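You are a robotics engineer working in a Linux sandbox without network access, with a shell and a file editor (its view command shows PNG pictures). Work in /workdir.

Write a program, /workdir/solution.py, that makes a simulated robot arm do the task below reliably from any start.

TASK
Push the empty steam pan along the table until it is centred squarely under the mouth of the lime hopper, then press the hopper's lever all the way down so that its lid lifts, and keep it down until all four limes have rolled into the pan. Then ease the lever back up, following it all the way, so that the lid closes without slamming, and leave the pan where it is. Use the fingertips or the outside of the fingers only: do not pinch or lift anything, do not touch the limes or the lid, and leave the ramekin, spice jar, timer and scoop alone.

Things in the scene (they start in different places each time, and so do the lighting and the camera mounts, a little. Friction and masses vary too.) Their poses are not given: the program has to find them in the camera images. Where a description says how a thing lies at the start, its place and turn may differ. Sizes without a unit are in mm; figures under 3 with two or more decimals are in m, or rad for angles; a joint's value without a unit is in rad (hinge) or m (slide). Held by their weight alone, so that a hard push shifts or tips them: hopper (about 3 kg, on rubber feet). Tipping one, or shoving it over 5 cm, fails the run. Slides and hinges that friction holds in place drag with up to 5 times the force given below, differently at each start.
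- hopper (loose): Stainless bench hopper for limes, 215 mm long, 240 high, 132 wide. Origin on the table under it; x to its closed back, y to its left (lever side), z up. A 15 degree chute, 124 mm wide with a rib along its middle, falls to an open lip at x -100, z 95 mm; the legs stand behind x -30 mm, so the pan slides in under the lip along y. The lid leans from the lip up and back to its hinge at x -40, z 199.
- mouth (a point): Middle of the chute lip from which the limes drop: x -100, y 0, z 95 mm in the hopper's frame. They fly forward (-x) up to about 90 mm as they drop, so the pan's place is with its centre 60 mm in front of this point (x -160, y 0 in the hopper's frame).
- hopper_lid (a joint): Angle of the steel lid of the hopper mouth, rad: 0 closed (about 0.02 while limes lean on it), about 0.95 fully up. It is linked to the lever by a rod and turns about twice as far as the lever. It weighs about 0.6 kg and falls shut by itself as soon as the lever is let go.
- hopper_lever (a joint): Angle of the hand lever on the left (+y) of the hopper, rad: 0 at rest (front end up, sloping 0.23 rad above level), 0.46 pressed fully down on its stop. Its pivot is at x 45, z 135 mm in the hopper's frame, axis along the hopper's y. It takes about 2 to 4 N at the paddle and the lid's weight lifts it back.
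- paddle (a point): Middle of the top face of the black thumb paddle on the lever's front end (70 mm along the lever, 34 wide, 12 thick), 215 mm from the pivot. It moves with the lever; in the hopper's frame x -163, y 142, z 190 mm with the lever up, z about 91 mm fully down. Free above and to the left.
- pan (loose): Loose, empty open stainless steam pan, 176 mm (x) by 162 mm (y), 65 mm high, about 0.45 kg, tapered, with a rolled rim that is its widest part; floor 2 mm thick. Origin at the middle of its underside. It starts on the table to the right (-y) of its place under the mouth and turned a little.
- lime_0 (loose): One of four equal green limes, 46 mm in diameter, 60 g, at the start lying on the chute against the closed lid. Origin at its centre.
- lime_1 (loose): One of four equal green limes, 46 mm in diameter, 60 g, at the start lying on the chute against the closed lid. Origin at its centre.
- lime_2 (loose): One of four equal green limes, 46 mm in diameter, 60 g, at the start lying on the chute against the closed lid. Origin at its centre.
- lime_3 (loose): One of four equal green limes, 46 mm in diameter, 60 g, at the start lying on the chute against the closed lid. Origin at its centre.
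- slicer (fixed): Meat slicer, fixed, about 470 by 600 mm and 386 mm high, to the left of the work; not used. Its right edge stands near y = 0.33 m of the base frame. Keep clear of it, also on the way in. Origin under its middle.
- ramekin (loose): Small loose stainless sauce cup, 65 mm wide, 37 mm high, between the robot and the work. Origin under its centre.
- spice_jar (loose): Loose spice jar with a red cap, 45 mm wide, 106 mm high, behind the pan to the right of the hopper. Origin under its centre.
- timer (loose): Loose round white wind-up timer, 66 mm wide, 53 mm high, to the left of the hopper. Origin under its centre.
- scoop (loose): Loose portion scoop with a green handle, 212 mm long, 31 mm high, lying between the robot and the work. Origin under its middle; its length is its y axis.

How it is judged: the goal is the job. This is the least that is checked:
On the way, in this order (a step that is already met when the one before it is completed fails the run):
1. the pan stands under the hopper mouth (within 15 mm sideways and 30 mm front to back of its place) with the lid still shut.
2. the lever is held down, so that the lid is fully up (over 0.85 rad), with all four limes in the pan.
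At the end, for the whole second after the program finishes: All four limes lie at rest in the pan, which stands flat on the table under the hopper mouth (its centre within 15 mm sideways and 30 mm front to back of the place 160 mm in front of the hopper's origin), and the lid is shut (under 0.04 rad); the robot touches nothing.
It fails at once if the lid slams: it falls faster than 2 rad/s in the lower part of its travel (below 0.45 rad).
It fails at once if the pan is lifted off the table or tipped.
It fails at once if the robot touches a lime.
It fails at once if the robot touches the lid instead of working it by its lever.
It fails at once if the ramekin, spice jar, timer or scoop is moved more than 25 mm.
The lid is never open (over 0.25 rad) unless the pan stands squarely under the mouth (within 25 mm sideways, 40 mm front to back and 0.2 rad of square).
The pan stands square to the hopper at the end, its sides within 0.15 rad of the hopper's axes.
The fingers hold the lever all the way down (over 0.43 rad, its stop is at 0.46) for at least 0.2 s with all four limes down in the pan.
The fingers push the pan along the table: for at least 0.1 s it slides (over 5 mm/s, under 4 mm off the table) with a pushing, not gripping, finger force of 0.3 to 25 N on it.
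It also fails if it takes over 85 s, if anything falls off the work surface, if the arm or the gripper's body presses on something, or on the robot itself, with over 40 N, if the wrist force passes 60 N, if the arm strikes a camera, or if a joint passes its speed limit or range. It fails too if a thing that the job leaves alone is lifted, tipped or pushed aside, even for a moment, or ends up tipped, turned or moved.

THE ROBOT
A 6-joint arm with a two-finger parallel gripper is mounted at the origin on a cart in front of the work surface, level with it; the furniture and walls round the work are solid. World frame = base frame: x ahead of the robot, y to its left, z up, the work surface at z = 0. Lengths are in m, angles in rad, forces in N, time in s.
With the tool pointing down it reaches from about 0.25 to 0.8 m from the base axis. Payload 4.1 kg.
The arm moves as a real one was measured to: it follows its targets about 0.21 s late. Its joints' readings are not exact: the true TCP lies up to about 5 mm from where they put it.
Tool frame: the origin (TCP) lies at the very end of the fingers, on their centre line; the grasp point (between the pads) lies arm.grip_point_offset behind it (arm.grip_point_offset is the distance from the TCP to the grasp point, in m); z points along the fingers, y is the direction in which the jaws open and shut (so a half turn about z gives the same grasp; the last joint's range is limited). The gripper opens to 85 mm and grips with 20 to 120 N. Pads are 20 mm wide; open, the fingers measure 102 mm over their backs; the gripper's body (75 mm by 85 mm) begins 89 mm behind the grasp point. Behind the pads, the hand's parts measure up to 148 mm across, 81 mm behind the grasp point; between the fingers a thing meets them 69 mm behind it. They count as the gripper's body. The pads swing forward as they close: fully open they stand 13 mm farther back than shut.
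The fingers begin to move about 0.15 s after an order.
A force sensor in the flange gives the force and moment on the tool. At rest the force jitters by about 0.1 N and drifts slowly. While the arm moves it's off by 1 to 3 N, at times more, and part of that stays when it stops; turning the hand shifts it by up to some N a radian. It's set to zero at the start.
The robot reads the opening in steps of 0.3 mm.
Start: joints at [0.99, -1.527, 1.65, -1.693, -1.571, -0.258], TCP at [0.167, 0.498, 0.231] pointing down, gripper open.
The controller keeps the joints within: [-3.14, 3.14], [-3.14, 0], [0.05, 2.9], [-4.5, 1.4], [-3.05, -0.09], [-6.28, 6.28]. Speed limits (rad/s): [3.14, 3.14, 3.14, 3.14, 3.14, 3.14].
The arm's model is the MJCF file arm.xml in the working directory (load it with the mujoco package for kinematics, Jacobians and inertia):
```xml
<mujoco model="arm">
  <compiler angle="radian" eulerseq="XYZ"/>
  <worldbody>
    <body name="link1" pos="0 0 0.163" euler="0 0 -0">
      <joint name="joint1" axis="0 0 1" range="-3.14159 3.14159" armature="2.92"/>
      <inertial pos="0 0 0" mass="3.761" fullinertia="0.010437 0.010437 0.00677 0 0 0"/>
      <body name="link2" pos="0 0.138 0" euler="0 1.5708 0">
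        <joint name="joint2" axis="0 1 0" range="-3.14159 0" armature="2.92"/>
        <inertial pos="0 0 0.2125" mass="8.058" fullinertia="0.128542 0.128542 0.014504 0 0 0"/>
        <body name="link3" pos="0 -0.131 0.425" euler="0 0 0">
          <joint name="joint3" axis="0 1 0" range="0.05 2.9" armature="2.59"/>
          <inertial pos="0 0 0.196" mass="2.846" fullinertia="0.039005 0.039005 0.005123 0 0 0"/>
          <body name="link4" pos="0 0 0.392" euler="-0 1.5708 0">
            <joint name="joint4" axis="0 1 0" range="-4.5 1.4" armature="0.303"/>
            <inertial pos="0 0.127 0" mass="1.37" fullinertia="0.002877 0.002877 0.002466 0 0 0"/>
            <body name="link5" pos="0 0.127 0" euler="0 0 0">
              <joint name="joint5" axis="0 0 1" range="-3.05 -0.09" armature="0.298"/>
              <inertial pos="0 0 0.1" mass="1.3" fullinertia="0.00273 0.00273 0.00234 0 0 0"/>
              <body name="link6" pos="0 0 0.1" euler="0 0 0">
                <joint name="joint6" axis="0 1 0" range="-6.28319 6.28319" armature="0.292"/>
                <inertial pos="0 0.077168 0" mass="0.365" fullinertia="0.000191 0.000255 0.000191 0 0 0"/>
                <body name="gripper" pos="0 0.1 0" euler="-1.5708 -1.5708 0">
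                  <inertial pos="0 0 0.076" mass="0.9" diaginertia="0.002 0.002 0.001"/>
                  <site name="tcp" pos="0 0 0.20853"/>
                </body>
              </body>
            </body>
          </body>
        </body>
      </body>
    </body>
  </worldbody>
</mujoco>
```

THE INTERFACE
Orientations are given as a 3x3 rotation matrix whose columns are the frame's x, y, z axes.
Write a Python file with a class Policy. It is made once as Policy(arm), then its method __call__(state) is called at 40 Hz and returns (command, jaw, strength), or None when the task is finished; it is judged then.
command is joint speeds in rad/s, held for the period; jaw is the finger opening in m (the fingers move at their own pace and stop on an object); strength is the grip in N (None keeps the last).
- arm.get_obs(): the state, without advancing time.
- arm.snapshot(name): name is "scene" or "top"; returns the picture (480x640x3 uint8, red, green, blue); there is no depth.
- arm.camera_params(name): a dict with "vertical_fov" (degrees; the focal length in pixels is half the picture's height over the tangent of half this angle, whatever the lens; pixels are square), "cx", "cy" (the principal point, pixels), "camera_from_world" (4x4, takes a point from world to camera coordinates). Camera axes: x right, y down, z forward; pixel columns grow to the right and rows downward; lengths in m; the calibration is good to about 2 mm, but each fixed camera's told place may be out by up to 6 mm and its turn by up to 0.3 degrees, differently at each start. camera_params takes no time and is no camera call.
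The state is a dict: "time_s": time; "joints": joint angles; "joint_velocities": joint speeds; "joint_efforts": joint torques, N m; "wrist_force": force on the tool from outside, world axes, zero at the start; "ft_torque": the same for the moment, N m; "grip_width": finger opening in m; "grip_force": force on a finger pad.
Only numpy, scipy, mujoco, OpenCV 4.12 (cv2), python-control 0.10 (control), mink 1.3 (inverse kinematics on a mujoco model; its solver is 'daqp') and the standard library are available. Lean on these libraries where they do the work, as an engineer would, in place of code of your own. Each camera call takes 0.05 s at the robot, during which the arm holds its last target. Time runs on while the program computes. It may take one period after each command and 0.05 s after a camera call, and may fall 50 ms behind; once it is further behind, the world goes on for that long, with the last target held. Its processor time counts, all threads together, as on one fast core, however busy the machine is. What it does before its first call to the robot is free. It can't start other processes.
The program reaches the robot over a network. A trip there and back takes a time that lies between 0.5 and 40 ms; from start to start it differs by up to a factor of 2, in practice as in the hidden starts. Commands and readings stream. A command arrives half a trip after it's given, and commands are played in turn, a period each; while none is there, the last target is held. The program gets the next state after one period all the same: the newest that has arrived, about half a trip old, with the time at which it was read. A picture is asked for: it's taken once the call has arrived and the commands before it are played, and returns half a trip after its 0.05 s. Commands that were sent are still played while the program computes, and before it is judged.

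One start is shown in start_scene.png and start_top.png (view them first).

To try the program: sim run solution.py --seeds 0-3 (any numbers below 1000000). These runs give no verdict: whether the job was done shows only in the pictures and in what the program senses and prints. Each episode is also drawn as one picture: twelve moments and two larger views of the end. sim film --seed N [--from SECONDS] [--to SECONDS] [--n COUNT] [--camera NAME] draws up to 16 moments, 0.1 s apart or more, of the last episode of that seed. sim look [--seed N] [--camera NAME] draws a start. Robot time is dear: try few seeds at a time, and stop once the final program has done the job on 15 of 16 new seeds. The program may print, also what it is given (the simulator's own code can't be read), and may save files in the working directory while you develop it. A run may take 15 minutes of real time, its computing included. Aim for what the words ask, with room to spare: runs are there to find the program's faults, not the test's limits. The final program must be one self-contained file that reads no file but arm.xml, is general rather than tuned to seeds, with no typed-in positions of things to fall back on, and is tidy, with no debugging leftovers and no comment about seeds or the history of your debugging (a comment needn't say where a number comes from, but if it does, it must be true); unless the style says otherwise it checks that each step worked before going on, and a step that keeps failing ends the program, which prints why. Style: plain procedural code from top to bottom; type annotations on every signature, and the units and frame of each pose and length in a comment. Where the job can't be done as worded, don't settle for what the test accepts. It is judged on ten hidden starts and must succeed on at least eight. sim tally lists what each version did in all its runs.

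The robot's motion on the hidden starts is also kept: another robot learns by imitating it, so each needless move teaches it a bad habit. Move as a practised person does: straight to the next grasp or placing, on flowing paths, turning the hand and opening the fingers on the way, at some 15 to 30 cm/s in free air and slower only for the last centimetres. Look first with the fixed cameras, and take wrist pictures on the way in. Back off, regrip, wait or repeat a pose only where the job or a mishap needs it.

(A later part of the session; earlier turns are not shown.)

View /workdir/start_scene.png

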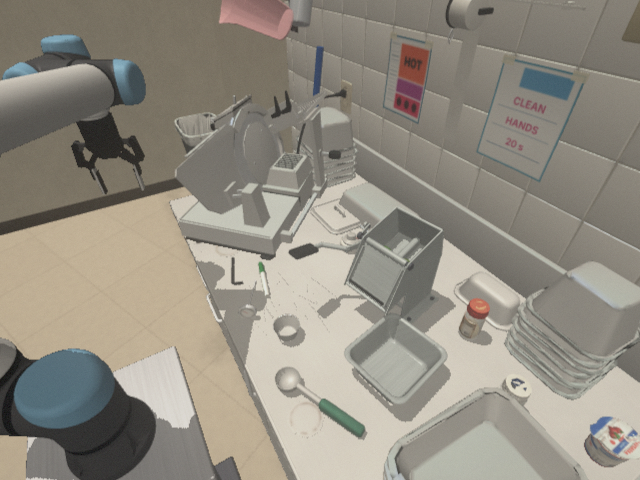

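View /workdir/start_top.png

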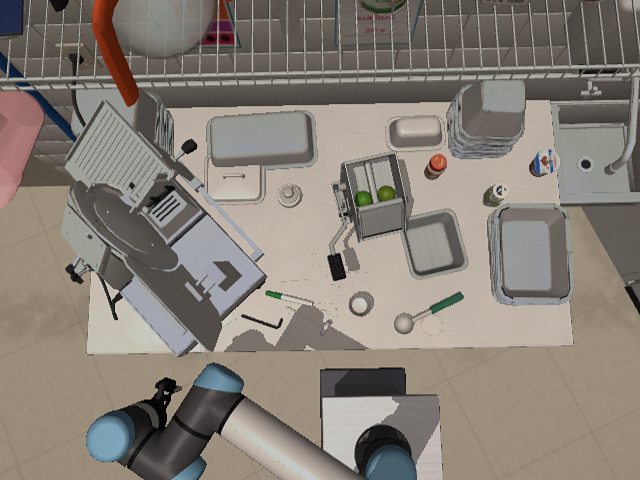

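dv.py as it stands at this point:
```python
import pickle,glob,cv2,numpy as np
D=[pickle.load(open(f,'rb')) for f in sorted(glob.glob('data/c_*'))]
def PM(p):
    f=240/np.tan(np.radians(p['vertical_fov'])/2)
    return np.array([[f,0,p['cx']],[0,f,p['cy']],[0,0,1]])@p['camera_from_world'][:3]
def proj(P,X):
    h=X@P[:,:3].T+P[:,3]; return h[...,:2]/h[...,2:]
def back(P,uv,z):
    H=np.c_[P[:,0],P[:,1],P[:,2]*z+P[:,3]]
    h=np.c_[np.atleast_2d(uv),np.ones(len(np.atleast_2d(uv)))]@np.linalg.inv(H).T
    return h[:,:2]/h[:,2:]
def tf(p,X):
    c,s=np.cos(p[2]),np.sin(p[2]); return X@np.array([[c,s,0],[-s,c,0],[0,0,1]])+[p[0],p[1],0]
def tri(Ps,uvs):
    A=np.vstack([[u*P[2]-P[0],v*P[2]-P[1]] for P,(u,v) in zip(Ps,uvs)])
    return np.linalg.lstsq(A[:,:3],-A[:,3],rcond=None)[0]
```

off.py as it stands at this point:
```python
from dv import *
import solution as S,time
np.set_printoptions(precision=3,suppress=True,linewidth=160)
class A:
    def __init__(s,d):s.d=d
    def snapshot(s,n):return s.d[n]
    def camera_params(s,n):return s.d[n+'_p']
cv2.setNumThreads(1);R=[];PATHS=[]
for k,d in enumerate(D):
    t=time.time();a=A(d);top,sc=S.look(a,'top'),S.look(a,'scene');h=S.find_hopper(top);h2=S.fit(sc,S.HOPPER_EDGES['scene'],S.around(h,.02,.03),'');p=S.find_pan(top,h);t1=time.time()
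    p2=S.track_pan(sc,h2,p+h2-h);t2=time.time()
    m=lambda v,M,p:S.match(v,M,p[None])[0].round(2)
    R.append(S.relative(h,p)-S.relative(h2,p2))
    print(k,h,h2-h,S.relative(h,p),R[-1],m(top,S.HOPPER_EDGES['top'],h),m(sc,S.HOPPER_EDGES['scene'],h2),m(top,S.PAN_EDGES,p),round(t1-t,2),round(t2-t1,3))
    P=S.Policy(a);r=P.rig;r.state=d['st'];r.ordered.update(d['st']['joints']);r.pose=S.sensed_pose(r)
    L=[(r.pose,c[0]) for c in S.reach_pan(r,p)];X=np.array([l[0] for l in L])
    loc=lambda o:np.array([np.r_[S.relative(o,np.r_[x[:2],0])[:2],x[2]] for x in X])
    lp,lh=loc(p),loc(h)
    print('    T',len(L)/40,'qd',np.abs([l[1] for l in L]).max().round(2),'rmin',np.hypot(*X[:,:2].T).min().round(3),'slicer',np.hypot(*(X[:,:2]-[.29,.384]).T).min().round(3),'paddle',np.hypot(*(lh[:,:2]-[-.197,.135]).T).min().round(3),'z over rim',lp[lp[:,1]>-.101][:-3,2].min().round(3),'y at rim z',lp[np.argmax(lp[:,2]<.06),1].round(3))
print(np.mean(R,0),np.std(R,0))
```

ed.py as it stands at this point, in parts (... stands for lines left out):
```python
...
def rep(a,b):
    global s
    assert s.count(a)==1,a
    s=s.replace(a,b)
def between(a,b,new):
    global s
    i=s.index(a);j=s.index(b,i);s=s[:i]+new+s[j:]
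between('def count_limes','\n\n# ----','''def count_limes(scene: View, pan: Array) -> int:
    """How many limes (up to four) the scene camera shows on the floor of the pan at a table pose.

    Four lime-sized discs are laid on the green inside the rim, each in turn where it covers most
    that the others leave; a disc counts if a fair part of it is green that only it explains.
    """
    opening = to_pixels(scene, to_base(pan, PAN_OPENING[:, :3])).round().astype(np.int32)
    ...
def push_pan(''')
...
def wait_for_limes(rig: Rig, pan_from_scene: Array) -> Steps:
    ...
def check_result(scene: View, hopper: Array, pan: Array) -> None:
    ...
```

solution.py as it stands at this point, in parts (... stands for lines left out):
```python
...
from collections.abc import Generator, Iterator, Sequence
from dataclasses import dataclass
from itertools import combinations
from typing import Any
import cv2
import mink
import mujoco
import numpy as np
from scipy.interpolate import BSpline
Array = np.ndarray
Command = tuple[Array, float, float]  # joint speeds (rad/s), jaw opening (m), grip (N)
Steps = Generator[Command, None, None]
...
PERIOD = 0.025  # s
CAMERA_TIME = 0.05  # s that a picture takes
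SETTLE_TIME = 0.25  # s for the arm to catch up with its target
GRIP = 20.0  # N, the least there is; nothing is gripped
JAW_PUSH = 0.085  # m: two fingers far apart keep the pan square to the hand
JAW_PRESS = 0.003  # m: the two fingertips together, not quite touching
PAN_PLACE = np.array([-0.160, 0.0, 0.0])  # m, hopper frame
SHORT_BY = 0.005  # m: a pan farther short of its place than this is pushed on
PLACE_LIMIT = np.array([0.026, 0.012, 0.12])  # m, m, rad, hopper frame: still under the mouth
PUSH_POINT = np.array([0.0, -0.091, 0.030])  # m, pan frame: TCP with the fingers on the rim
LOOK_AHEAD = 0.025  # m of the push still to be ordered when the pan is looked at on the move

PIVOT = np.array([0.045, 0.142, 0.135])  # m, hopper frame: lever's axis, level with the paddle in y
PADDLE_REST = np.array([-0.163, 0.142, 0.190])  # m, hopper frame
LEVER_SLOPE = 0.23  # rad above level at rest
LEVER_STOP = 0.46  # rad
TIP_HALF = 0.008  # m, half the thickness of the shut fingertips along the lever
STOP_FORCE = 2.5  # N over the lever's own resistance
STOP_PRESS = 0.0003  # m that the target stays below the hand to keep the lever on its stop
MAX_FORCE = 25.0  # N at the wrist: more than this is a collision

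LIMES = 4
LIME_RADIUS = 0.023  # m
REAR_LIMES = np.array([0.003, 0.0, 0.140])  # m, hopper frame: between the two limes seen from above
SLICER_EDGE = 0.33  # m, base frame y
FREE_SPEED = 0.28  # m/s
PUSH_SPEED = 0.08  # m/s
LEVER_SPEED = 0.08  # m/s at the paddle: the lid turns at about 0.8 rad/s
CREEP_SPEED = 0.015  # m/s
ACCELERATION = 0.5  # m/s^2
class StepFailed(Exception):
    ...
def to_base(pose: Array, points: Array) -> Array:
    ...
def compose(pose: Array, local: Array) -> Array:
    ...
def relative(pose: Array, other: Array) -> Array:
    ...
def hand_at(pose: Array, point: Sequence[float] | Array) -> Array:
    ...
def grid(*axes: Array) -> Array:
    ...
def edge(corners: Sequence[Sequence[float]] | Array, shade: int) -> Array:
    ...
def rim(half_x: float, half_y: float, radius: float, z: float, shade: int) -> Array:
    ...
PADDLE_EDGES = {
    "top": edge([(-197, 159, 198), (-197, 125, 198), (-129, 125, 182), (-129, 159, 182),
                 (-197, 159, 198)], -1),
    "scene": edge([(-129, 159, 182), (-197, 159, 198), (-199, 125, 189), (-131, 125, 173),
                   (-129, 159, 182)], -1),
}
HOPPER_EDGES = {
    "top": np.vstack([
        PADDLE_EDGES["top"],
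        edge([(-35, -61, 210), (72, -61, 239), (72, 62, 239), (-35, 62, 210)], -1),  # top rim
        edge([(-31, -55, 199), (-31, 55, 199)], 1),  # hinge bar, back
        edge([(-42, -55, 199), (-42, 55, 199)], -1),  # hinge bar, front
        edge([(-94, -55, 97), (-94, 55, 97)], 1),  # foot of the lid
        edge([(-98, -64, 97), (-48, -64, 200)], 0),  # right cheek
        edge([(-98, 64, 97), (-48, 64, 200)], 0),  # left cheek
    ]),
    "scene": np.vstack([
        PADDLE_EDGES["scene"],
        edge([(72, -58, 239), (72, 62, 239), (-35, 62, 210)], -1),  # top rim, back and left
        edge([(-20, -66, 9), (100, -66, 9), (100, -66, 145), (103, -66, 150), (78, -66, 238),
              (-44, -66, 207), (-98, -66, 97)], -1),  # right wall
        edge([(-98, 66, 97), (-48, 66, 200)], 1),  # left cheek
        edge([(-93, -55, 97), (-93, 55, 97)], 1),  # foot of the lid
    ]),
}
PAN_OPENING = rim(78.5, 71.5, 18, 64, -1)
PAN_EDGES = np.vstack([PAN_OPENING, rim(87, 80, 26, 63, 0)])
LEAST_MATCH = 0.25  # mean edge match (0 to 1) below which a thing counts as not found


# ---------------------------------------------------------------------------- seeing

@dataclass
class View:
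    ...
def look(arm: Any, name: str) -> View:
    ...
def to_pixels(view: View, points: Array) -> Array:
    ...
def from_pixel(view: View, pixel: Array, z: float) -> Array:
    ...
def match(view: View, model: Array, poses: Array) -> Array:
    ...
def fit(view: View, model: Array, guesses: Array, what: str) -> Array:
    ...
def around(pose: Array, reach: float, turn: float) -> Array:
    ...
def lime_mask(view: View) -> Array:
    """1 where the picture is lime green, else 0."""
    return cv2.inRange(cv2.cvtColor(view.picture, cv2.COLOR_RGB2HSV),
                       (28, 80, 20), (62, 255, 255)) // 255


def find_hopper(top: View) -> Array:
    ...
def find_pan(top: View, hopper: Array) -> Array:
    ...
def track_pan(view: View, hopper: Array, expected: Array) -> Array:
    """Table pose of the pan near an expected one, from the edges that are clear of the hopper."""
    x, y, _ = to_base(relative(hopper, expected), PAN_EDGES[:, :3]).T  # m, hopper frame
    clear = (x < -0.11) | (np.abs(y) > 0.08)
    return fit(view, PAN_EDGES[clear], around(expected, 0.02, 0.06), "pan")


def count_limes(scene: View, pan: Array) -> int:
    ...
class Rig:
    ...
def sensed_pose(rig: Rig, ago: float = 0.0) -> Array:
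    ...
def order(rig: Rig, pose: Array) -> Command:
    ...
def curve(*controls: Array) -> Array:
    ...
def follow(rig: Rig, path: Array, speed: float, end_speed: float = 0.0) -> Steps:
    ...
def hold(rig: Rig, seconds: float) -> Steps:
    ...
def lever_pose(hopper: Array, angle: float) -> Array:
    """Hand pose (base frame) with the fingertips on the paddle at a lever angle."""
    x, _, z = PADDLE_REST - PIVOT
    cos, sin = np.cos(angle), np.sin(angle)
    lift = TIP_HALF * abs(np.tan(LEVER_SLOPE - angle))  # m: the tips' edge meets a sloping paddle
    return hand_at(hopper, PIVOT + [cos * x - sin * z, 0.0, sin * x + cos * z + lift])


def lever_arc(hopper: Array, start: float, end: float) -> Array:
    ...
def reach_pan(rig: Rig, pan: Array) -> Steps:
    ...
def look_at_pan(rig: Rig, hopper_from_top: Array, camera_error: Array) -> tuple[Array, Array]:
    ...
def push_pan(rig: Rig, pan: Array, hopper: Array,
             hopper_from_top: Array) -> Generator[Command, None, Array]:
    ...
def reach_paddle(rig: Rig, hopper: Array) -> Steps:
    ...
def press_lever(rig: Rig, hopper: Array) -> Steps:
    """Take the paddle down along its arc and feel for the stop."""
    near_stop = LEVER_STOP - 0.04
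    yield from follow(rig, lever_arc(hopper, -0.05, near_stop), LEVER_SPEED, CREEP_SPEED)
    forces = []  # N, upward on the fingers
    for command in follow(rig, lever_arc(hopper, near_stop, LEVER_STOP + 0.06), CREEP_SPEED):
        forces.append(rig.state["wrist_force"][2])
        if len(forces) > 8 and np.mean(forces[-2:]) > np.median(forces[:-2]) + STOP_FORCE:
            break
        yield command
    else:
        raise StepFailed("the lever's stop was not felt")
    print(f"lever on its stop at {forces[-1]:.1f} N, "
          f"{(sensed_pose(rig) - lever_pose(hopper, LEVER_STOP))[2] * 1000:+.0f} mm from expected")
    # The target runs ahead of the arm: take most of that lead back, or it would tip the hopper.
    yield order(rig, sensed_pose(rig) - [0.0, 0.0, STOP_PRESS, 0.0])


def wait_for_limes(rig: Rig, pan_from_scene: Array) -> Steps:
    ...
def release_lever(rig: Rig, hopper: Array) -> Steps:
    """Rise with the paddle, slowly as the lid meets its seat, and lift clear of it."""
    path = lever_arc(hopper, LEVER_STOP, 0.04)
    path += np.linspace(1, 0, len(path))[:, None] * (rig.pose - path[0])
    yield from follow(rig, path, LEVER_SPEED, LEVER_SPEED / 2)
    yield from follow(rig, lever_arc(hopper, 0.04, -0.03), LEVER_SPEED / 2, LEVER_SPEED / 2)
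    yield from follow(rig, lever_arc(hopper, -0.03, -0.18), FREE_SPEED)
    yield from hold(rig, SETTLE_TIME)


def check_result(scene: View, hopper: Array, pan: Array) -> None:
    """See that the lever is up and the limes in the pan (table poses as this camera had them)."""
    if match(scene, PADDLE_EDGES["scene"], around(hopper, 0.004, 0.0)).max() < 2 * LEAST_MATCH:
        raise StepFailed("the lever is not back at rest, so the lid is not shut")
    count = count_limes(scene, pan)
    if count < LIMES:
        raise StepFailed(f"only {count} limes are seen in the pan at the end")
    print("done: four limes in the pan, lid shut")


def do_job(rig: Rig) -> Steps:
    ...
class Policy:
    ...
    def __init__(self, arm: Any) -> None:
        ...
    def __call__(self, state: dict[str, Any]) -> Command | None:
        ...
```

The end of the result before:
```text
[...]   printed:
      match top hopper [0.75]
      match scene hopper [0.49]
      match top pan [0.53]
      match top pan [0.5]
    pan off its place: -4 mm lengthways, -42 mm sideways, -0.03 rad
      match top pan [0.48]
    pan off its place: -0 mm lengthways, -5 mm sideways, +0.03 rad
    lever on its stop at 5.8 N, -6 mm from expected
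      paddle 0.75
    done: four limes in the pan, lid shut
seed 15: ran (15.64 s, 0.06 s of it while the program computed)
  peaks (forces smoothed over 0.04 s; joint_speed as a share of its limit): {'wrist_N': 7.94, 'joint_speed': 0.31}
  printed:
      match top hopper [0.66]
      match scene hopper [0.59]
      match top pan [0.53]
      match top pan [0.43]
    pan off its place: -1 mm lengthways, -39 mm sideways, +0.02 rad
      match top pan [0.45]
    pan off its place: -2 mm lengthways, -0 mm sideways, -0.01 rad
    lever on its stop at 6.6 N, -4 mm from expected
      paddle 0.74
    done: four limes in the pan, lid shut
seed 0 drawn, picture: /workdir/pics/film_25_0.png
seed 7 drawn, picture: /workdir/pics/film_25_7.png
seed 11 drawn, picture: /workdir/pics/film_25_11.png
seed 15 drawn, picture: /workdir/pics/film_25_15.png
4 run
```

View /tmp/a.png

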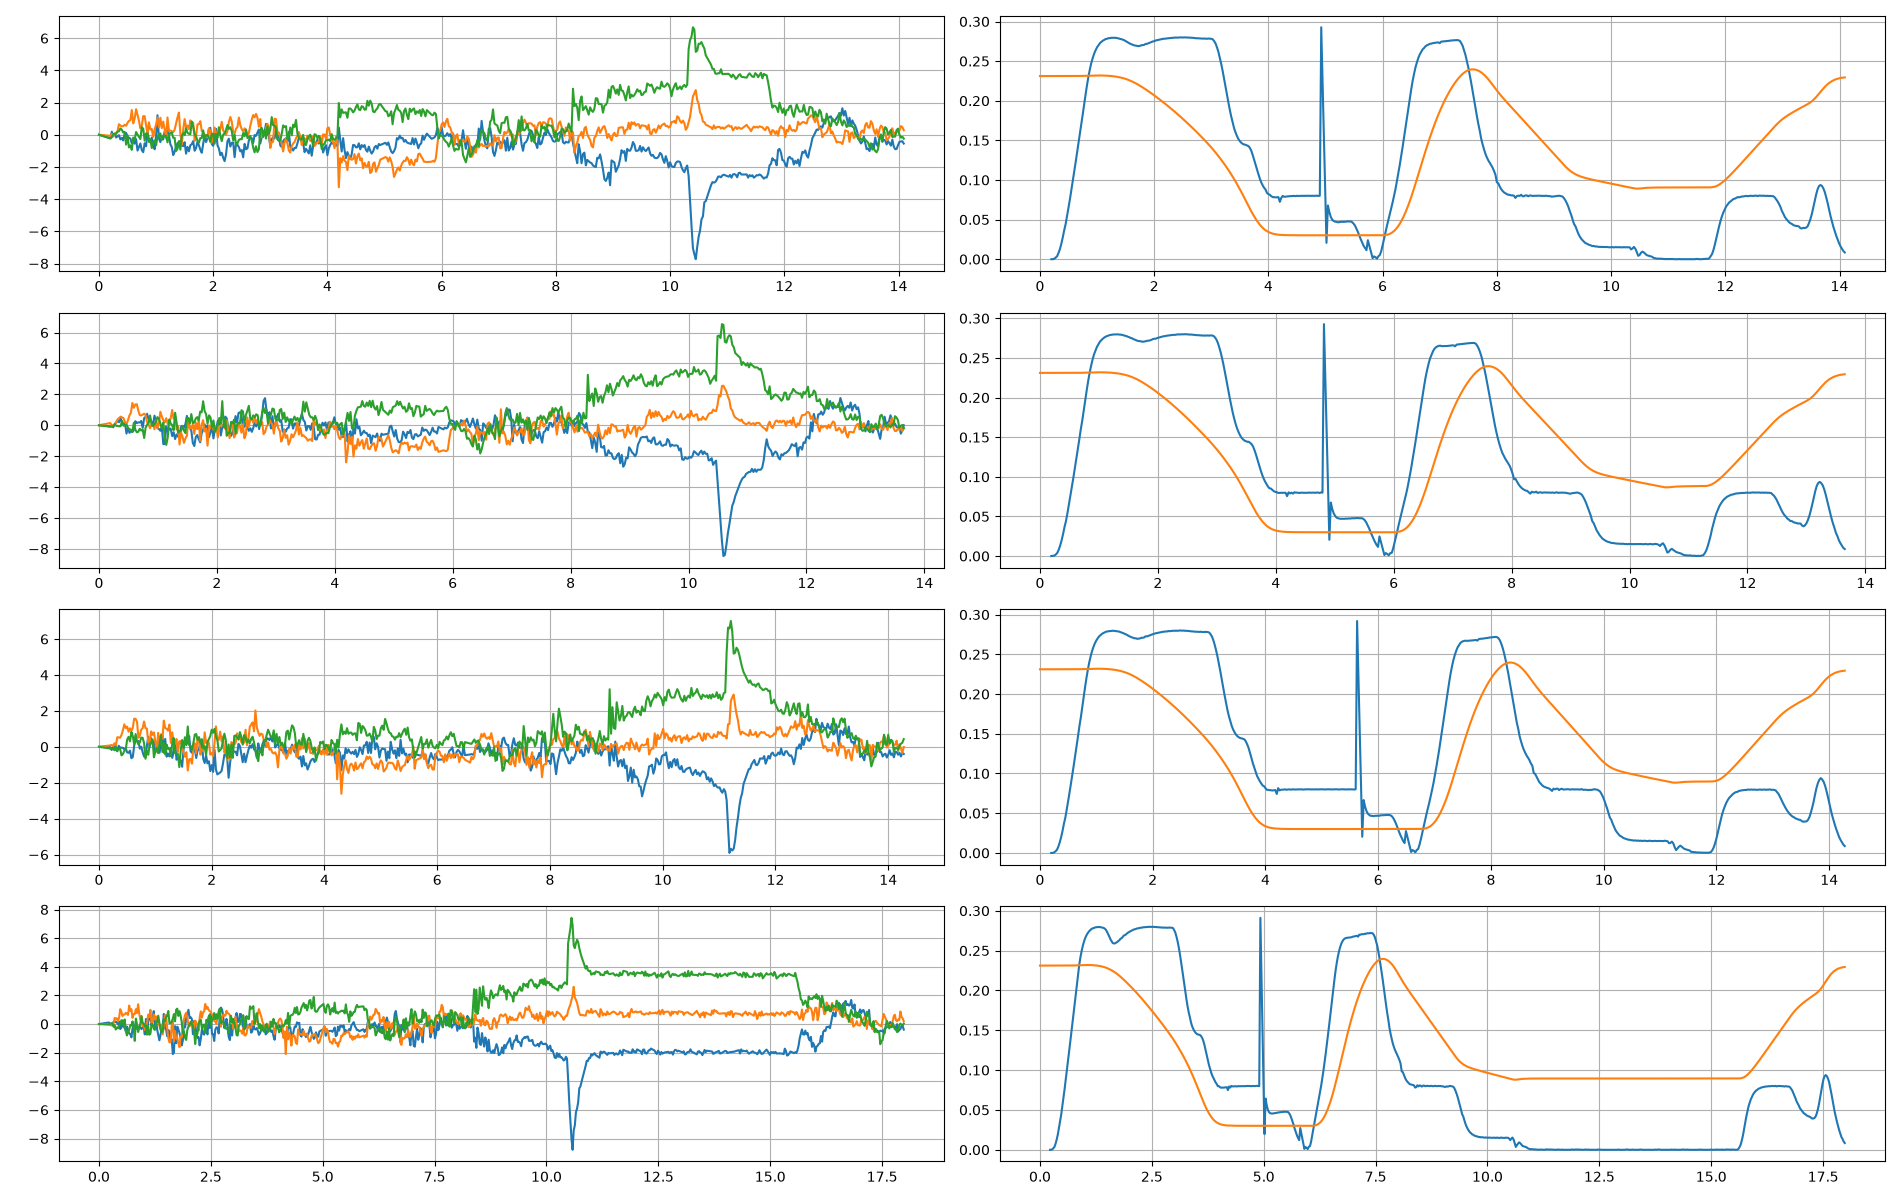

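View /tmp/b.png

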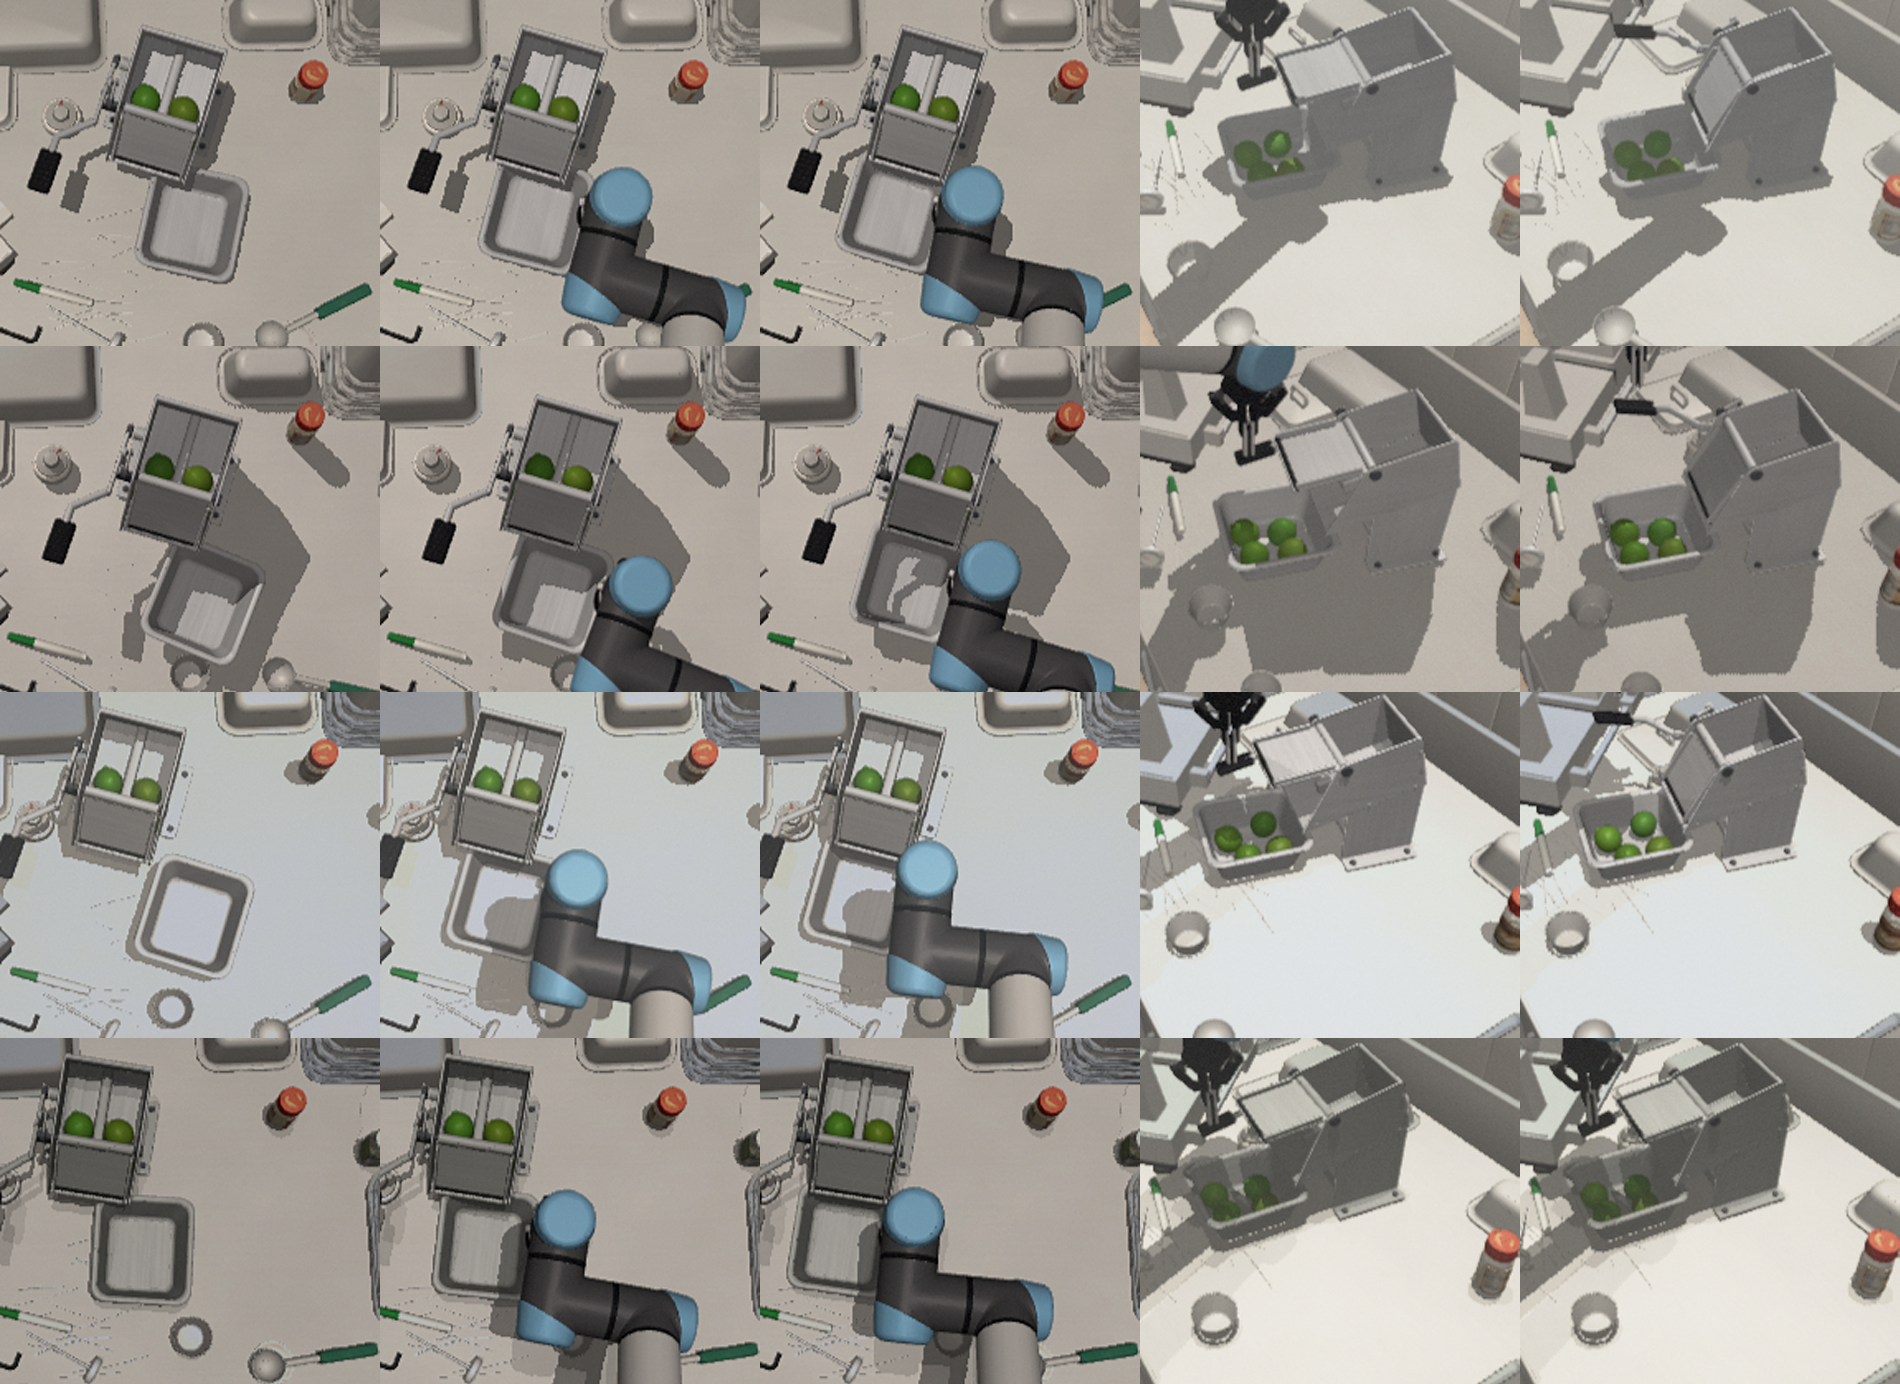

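```bash
cd /workdir; cat > an.py <<'E'
import pickle,glob,sys,numpy as np,cv2,solution as S
np.set_printoptions(precision=4,suppress=True,linewidth=160)
F=sorted(glob.glob('data/r_*'))[1:];rows=[]
def view(v):
    class A:
        def snapshot(s,n):return v[2]
        def camera_params(s,n):return dict(vertical_fov=67.98,cx=0,cy=0,camera_from_world=np.eye(4))
    w=S.look(A(),v[1]);w.projection=v[3];return w
if __name__=='__main__':
  for fn in F:
    L=pickle.load(open(fn,'rb'));s=np.array(L['s']);f=L['f'];V=L['v'];row=[]
    i0=np.flatnonzero((s[:,0]>7.5)&(s[:,7]<.205)&(s[:,7]>.17)&(np.r_[0,np.diff(s[:,7])]<0));i=i0[np.diff(s[i0,11]).argmax()+1];print('first contact z',s[i,7],'min z',s[s[:,0]>8,7].min())
    for v,p in ((V[0],f[2]),(V[2],f[3]),(V[3],f[4])):
        w=view(v);uv=S.to_pixels(w,S.to_base(p,S.PAN_EDGES[:,:3]));o=uv.mean(0).astype(int)-45
        im=cv2.resize(v[2][o[1]:o[1]+90,o[0]:o[0]+90,::-1],None,fx=4,fy=4,interpolation=2)
        for u in (uv-o+.5)*4:cv2.circle(im,tuple(u.astype(int)),1,(0,0,255),-1)
        row.append(im)
    w=view(V[-1]);o=S.to_pixels(w,S.to_base(f[1],S.PAN_PLACE+[0,0,.06])).astype(int)-45;c=w.picture[o[1]:o[1]+90,o[0]:o[0]+90]
    hsv=cv2.cvtColor(c,cv2.COLOR_RGB2HSV);row+=[cv2.resize(x,None,fx=4,fy=4,interpolation=0) for x in (c[:,:,::-1],cv2.applyColorMap(np.clip(hsv[...,1].astype(int)*2,0,255).astype(np.uint8),cv2.COLORMAP_JET))]
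    m=hsv[...,1]>50;print(np.percentile(hsv[m],[2,10,50,90,98],axis=0).T, np.percentile(hsv[~m][:,1],[50,95]))
    rows.append(np.hstack(row))
  cv2.imwrite('/tmp/b.png',np.vstack(rows))
E
python an.py
```

View /tmp/b.png

```text
first contact z 0.1881050785632305 min z 0.08905172518205515
[[ 38.    40.    44.    48.    49.  ]
 [ 56.04  70.    80.    88.   100.96]
 [ 88.    89.    94.    99.   118.  ]] [13. 18.]
first contact z 0.19018334879361784 min z 0.08671313260292546
[[ 38.    39.    43.    47.    48.  ]
 [ 59.   104.   144.   160.   168.  ]
 [ 70.    76.    95.   117.   127.84]] [18. 24.]
first contact z 0.18818504969127398 min z 0.08840541703422505
[[ 38.  39.  43.  47.  48.]
 [ 58.  92. 146. 161. 169.]
 [ 68.  83. 119. 145. 164.]] [11. 21.]
first contact z 0.1842616708085543 min z 0.0879392618578336
[[ 36.    39.    43.    46.    48.  ]
 [ 56.    72.3   90.   107.   116.74]
 [ 68.    70.    78.    90.   108.  ]] [16. 24.]
```

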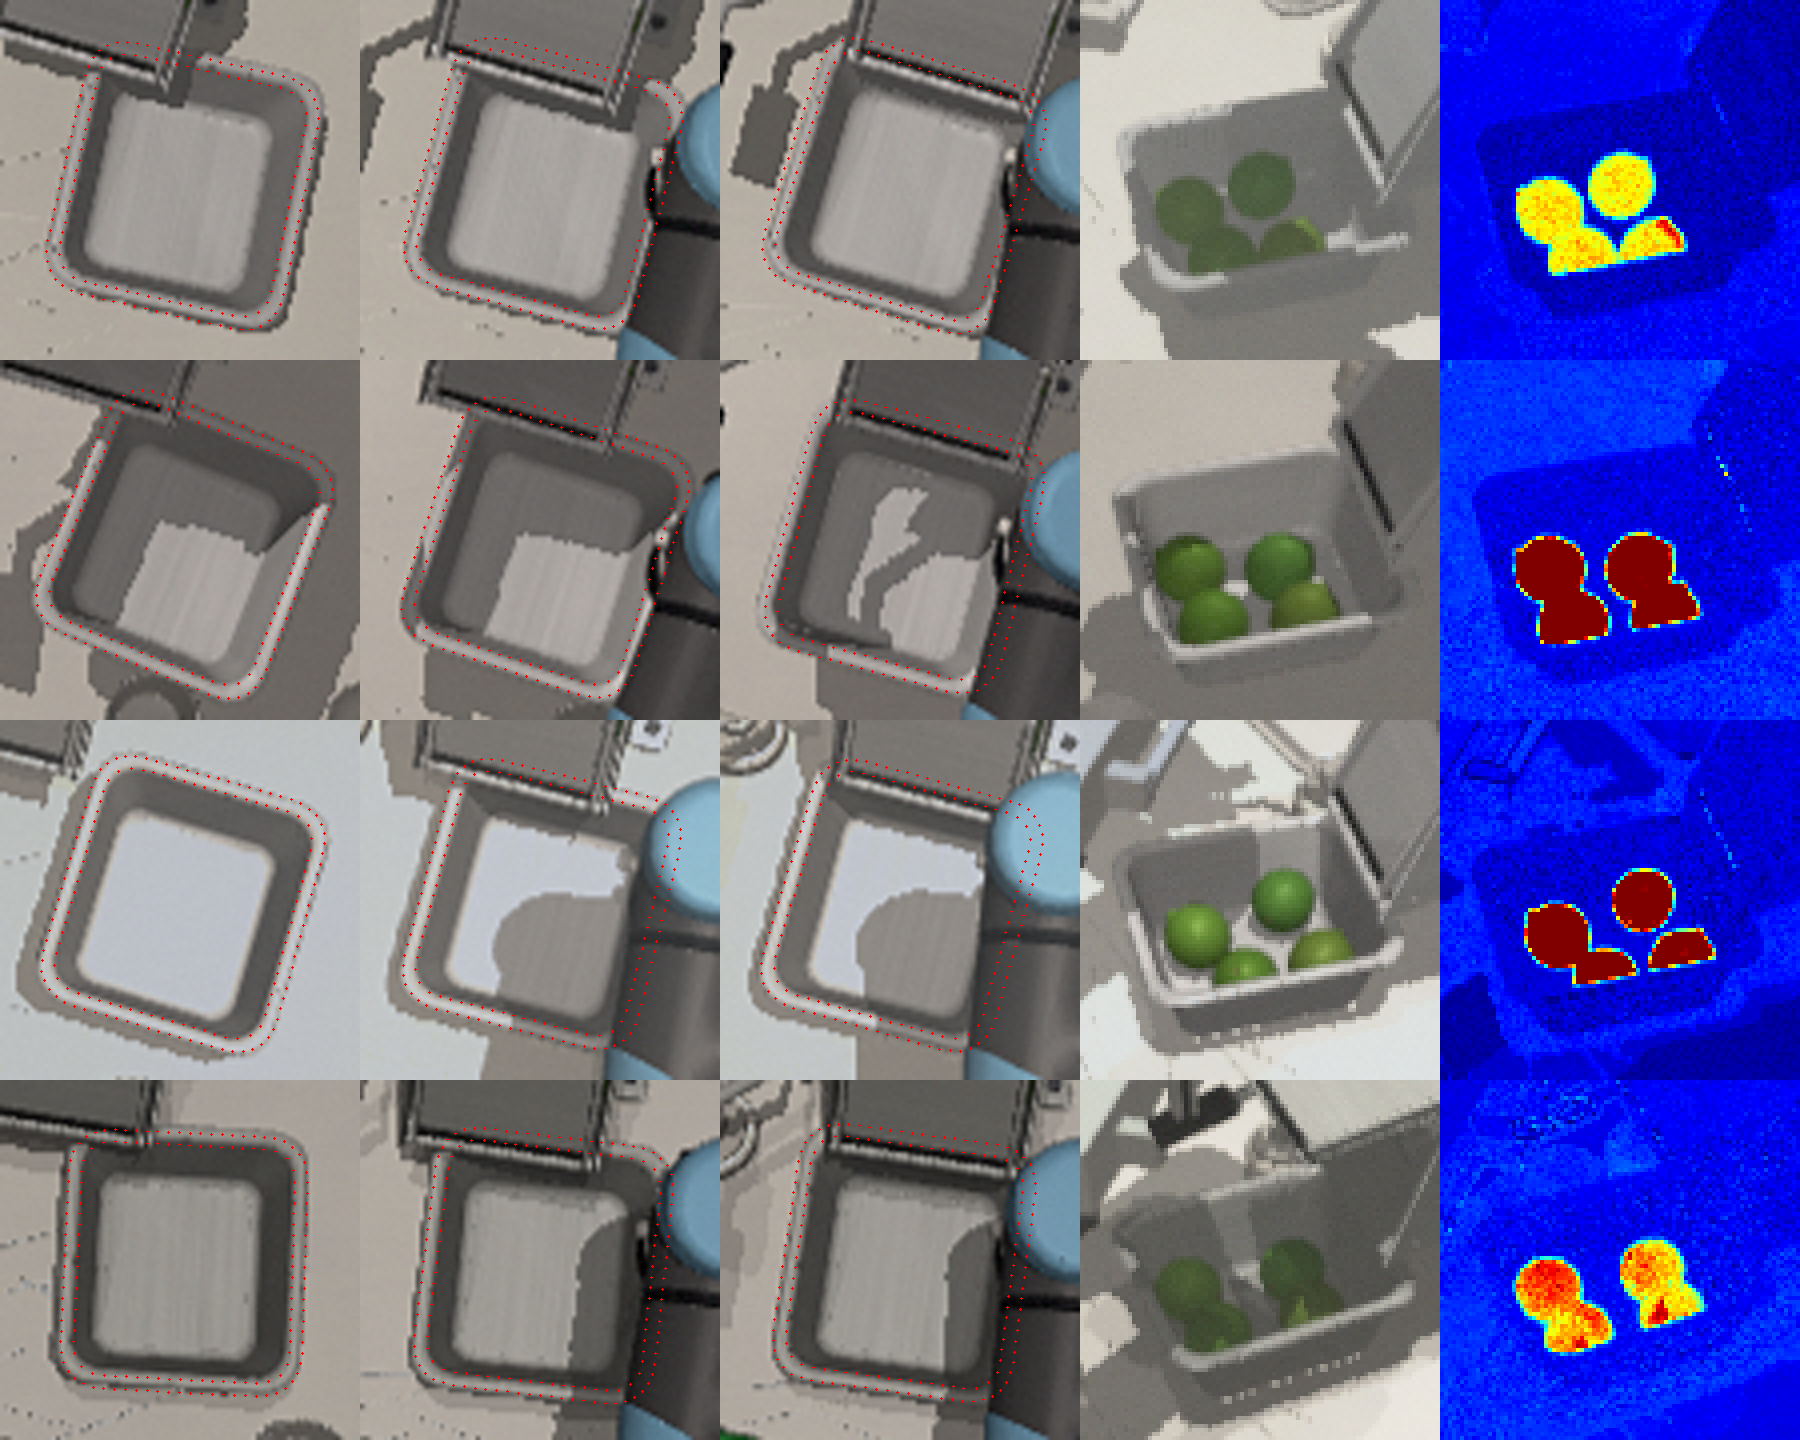

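```bash
cd /workdir; cat > var.py <<'E'
from an import *
import dv
inner=S.PAN_OPENING;outer=S.rim(87,80,26,63,0);floor=S.rim(63,56,12,3,1)
class A:
    def __init__(s,d):s.d=d
    def snapshot(s,n):return s.d[n]
    def camera_params(s,n):return s.d[n+'_p']
St=[]
for d in dv.D:
    top,sc=S.look(A(d),'top'),S.look(A(d),'scene');h=S.find_hopper(top);h2=S.fit(sc,S.HOPPER_EDGES['scene'],S.around(h,.02,.03),'');St.append((top,sc,h,h2))
Ls=[pickle.load(open(fn,'rb')) for fn in F];S.LEAST_MATCH=0
for name,M in dict(io=np.vstack([inner,outer]),i=inner,i_f=np.vstack([inner,floor]),iif=np.vstack([inner,inner,floor])).items():
    S.PAN_EDGES=M;R=[];E=[];sc_=[]
    for top,sc,h,h2 in St:
        p=S.find_pan(top,h);p2=S.fit(sc,inner,S.around(p+h2-h,.012,.06),'');R.append(S.relative(h,p)-S.relative(h2,p2))
        sc_.append(S.match(top,M,p[None])[0])
    print(name,np.mean(R,0),np.std(R,0),np.abs(R).max(0),min(sc_))
    for L in Ls:
        s=np.array(L['s']);f=L['f'];out=[]
        for v,p in ((L['v'][2],f[3]),(L['v'][3],f[4])):
            x,y,_=S.to_base(S.relative(f[0],p),M[:,:3]).T;m=M[((x<-.11)|(np.abs(y)>.08))&(M[:,1]>-.04)]
            w=view(v);q=S.fit(w,m,S.around(p,.02,.06),'');i=v[0]
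            hand=s[i,5:9]-(s[i-1,5:9]-s[i-2,5:9])*2*(.9 if not out else .6)
            out.append(np.r_[S.relative(hand[[0,1,3]],q)*1000,S.match(w,m,q[None]),(S.relative(f[0],q)-S.PAN_PLACE)*1000])
        print('   ',out[0][:4].round(1),out[1].round(1))
E
python var.py
```

```text
io [ 0.0001 -0.     -0.0052] [0.0017 0.0015 0.0111] [0.0039 0.0031 0.0175] 0.46917351543530117
    [ 4.9 96.7 13.7  0.5] [ 5.3 98.6 16.2  0.5  0.9  0.4 13.2]
    [-1.7 88.9 -9.2  0.6] [-1.9 87.  38.9  0.6 -0.1 -5.5 29.2]
    [-5.4 94.2  2.5  0.6] [-3.8 96.4 22.4  0.7  0.2  0.  14.8]
    [ 4.4 96.3 17.5  0.6] [ 3.8 97.2 12.3  0.6 -0.   3.6  8.5]
i [-0.0002  0.0008 -0.0039] [0.0013 0.0014 0.0133] [0.0034 0.0044 0.04  ] 0.6445525814043909
    [ 4.2 93.6 16.2  0.8] [ 4.  95.1  8.7  0.8 -0.4 -3.2  5.7]
    [-1.7 88.1 10.8  0.7] [-2.3 90.9 33.9  0.7 -0.5 -1.7 24.2]
    [-4.2 94.6 15.   0.7] [-4.4 96.7 17.4  0.7 -0.4  0.4  9.8]
    [ 3.2 93.6 27.5  0.8] [ 2.9 95.1 22.3  0.8 -0.9  1.4 18.5]
i_f [ 0.0003  0.0004 -0.0043] [0.0013 0.0014 0.0091] [0.0031 0.0042 0.0225] 0.6015067870949116
    [ 4.8 93.5 21.2  0.8] [ 4.6 94.7 18.7  0.8  0.2 -3.5 15.7]
    [-1.3 87.7 10.8  0.7] [-1.5 90.8 23.9  0.7  0.3 -1.7 14.2]
    [-3.7 94.5 22.5  0.7] [-4.1 96.5 22.4  0.7 -0.1  0.2 14.8]
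    [ 4.  93.2 27.5  0.8] [ 3.5 94.9 19.8  0.8 -0.4  1.2 16. ]
iif [ 0.0001  0.0006 -0.0038] [0.0013 0.0014 0.0107] [0.0033 0.0042 0.03  ] 0.6163286265817729
    [ 4.5 93.5 16.2  0.8] [ 4.3 94.9 13.7  0.8 -0.1 -3.3 10.7]
    [-1.7 87.8 10.8  0.7] [-1.5 90.8 23.9  0.7  0.3 -1.7 14.2]
    [-3.9 94.4 20.   0.7] [-4.1 96.5 22.4  0.7 -0.1  0.2 14.8]
    [ 3.8 93.4 27.5  0.8] [ 3.2 94.9 17.3  0.8 -0.6  1.2 13.5]
```

```bash
cd /workdir; cat > ed2.py <<'E'
exec(open('ed.py').read().split("between('def count_limes'")[0])
rep('PAN_OPENING = rim(78.5, 71.5, 18, 64, -1)\nPAN_EDGES = np.vstack([PAN_OPENING, rim(87, 80, 26, 63, 0)])','PAN_OPENING = rim(78.5, 71.5, 18, 64, -1)  # inner edge of the rim\nPAN_EDGES = np.vstack([PAN_OPENING, rim(63, 56, 12, 3, 1)])  # with the edge of the floor')
rep('LEAST_MATCH = 0.25  # mean edge match (0 to 1) below which a thing counts as not found','LEAST_MATCH = 0.3  # mean edge match (0 to 1) below which a thing counts as not found\nPADDLE_MATCH = 0.45  # the same for the paddle alone, whose edges are strong')
rep('2 * LEAST_MATCH','PADDLE_MATCH')
rep('(28, 80, 20)','(30, 50, 20)')
rep('"""Table pose of the pan near an expected one, from the edges that are clear of the hopper."""','"""Table pose of the pushed pan near an expected one, from edges clear of hopper and hand."""')
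rep('clear = (x < -0.11) | (np.abs(y) > 0.08)','clear = ((x < -0.11) | (np.abs(y) > 0.08)) & (PAN_EDGES[:, 1] > -0.04)')
rep('''    lift = TIP_HALF * abs(np.tan(LEVER_SLOPE - angle))  # m: the tips' edge meets a sloping paddle\n''','')
rep(' + cos * z + lift]',' + cos * z]')
rep('LEVER_SLOPE = 0.23  # rad above level at rest\n','')
rep('TIP_HALF = 0.008  # m, half the thickness of the shut fingertips along the lever\n','')
rep('LEVER_STOP + 0.06','LEVER_STOP + 0.08')
rep('STOP_PRESS = 0.0003','STOP_PRESS = 0.0005')
rep('lever_arc(hopper, 0.04, -0.03), LEVER_SPEED / 2','lever_arc(hopper, 0.04, -0.02), LEVER_SPEED / 2')
rep('lever_arc(hopper, -0.03, -0.18)','lever_arc(hopper, -0.02, -0.18)')
open('solution.py','w').write(s)
E
python ed2.py; python - <<'E'
from an import *
for fn in F:
    L=pickle.load(open(fn,'rb'));f=L['f'];o=[]
    for v in L['v'][4:]:
        w=view(v);o.append(S.count_limes(w,S.compose(f[1],S.relative(f[0],f[4]))))
    print(o,'paddle match while down',S.match(view(L['v'][4]),S.PADDLE_EDGES['scene'],S.around(f[1],.004,0)).max())
E
python off.py | grep -v ' T ' | cut -c1-150 | tail -21; sim run solution.py --seeds 100-103
```

```text
[4, 4, 4, 4] paddle match while down 0.13139924988963803
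[4, 4] paddle match while down 0.23477624007557413
[4, 4] paddle match while down 0.14806126820507953
[4, 4, 4, 4, 4, 4, 4, 4, 4, 4, 4, 4, 4, 4, 4, 4] paddle match while down 0.12600387823837633
0 [0.705 0.06  0.214] [ 0.005 -0.009  0.01 ] [-0.16  -0.134 -0.017] [-0.003 -0.002 -0.02 ] 0.68 0.57 0.7 0.28 0.015
1 [ 0.708  0.069 -0.292] [-0.003  0.001 -0.01 ] [-0.151 -0.095  0.083] [-0.001  0.     0.038] 0.64 0.54 0.66 0.21 0.018
2 [ 0.674 -0.021 -0.253] [-0.009  0.001  0.   ] [-0.155 -0.111 -0.125] [-0.001 -0.002  0.002] 0.73 0.6 0.65 0.19 0.018
3 [0.687 0.046 0.019] [-0.004  0.003  0.005] [-0.166 -0.133 -0.102] [ 0.    -0.004  0.003] 0.68 0.67 0.73 0.2 0.021
4 [ 0.706  0.006 -0.257] [ 0.003 -0.001  0.003] [-0.155 -0.137 -0.097] [-0.001 -0.002 -0.008] 0.74 0.64 0.77 0.2 0.02
5 [ 0.689  0.086 -0.147] [ 0.001 -0.002  0.005] [-0.167 -0.136 -0.13 ] [-0.002 -0.002 -0.013] 0.76 0.68 0.8 0.19 0.02
6 [ 0.663  0.072 -0.092] [0.002 0.005 0.003] [-0.145 -0.119 -0.047] [ 0.    -0.002  0.018] 0.68 0.64 0.71 0.15 0.014
7 [ 0.705  0.134 -0.171] [-0.006 -0.003 -0.012] [-0.162 -0.098  0.105] [-0.    -0.001 -0.008] 0.75 0.61 0.75 0.2 0.019
8 [0.69  0.08  0.133] [0.004 0.002 0.005] [-0.148 -0.134 -0.032] [-0.004 -0.    -0.015] 0.69 0.58 0.77 0.18 0.014
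9 [0.694 0.057 0.123] [-0.009  0.003  0.002] [-0.152 -0.096  0.13 ] [-0.003 -0.001 -0.003] 0.69 0.7 0.73 0.18 0.017
10 [ 0.725  0.013 -0.221] [ 0.004  0.003 -0.005] [-0.157 -0.154  0.113] [0.002 0.001 0.002] 0.64 0.53 0.7 0.21 0.02
11 [ 0.671  0.039 -0.28 ] [-0.001 -0.005 -0.015] [-0.165 -0.095 -0.115] [-0.003 -0.004 -0.028] 0.75 0.49 0.6 0.18 0.018
12 [ 0.666  0.083 -0.212] [-0.001 -0.007  0.008] [-0.15  -0.095  0.048] [-0.001  0.     0.015] 0.74 0.67 0.74 0.16 0.009
13 [ 0.726  0.102 -0.159] [-0.006 -0.001 -0.003] [-0.167 -0.094 -0.142] [-0.001 -0.001 -0.003] 0.66 0.59 0.68 0.11 0.013
14 [0.703 0.033 0.172] [ 0.    -0.002  0.   ] [-0.153 -0.125  0.078] [-0.002 -0.002 -0.008] 0.66 0.6 0.69 0.2 0.019
15 [ 0.709  0.121 -0.274] [ 0.    -0.009 -0.015] [-0.155 -0.153 -0.04 ] [-0.002 -0.    -0.013] 0.66 0.59 0.76 0.19 0.02
16 [ 0.662 -0.007 -0.103] [0.007 0.001 0.003] [-0.163 -0.136  0.048] [ 0.    -0.     0.012] 0.65 0.63 0.71 0.22 0.028
17 [ 0.659  0.057 -0.11 ] [0.004 0.004 0.   ] [-0.154 -0.165  0.113] [ 0.002 -0.003 -0.003] 0.72 0.69 0.78 0.18 0.02
18 [ 0.651  0.03  -0.256] [ 0.    -0.012 -0.01 ] [-0.145 -0.122  0.04 ] [-0.002 -0.002  0.008] 0.71 0.62 0.7 0.2 0.015
19 [ 0.664  0.035 -0.259] [-0.011 -0.009 -0.003] [-0.162 -0.11   0.01 ] [-0.001 -0.002 -0.007] 0.68 0.62 0.74 0.15 0.015
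[-0.001 -0.001 -0.001] [0.002 0.001 0.014]
seed 100: ran (15.07 s)
  peaks (forces smoothed over 0.04 s; joint_speed as a share of its limit): {'wrist_N': 8.06, 'joint_speed': 0.34}
  printed:
    pan off its place: +5 mm lengthways, -44 mm sideways, +0.06 rad
    pan off its place: -0 mm lengthways, -0 mm sideways, +0.02 rad
    lever on its stop at 5.7 N, -2 mm from expected
    done: four limes in the pan, lid shut
seed 101: ran (14.88 s, 0.05 s of it while the program computed)
  peaks (forces smoothed over 0.04 s; joint_speed as a share of its limit): {'wrist_N': 9.68, 'joint_speed': 0.37}
  printed:
    pan off its place: -2 mm lengthways, -39 mm sideways, +0.01 rad
    pan off its place: +0 mm lengthways, +0 mm sideways, -0.00 rad
    lever on its stop at 5.8 N, -3 mm from expected
    done: four limes in the pan, lid shut
seed 102: ran (15.35 s, 0.05 s of it while the program computed)
  peaks (forces smoothed over 0.04 s; joint_speed as a share of its limit): {'wrist_N': 9.08, 'joint_speed': 0.32}
  printed:
    pan off its place: -3 mm lengthways, -37 mm sideways, +0.03 rad
    pan off its place: -0 mm lengthways, -1 mm sideways, +0.01 rad
    lever on its stop at 5.6 N, -3 mm from expected
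    done: four limes in the pan, lid shut
seed 103: ran (15.8 s, 0.05 s of it while the program computed)
  peaks (forces smoothed over 0.04 s; joint_speed as a share of its limit): {'wrist_N': 9.1, 'joint_speed': 0.42}
  printed:
    pan off its place: +1 mm lengthways, -36 mm sideways, +0.02 rad
    pan off its place: +0 mm lengthways, -1 mm sideways, +0.02 rad
    lever on its stop at 5.6 N, -3 mm from expected
    done: four limes in the pan, lid shut
seed 100 drawn, picture: /workdir/pics/film_29_100.png
seed 101 drawn, picture: /workdir/pics/film_29_101.png
seed 102 drawn, picture: /workdir/pics/film_29_102.png
seed 103 drawn, picture: /workdir/pics/film_29_103.png
4 run
```

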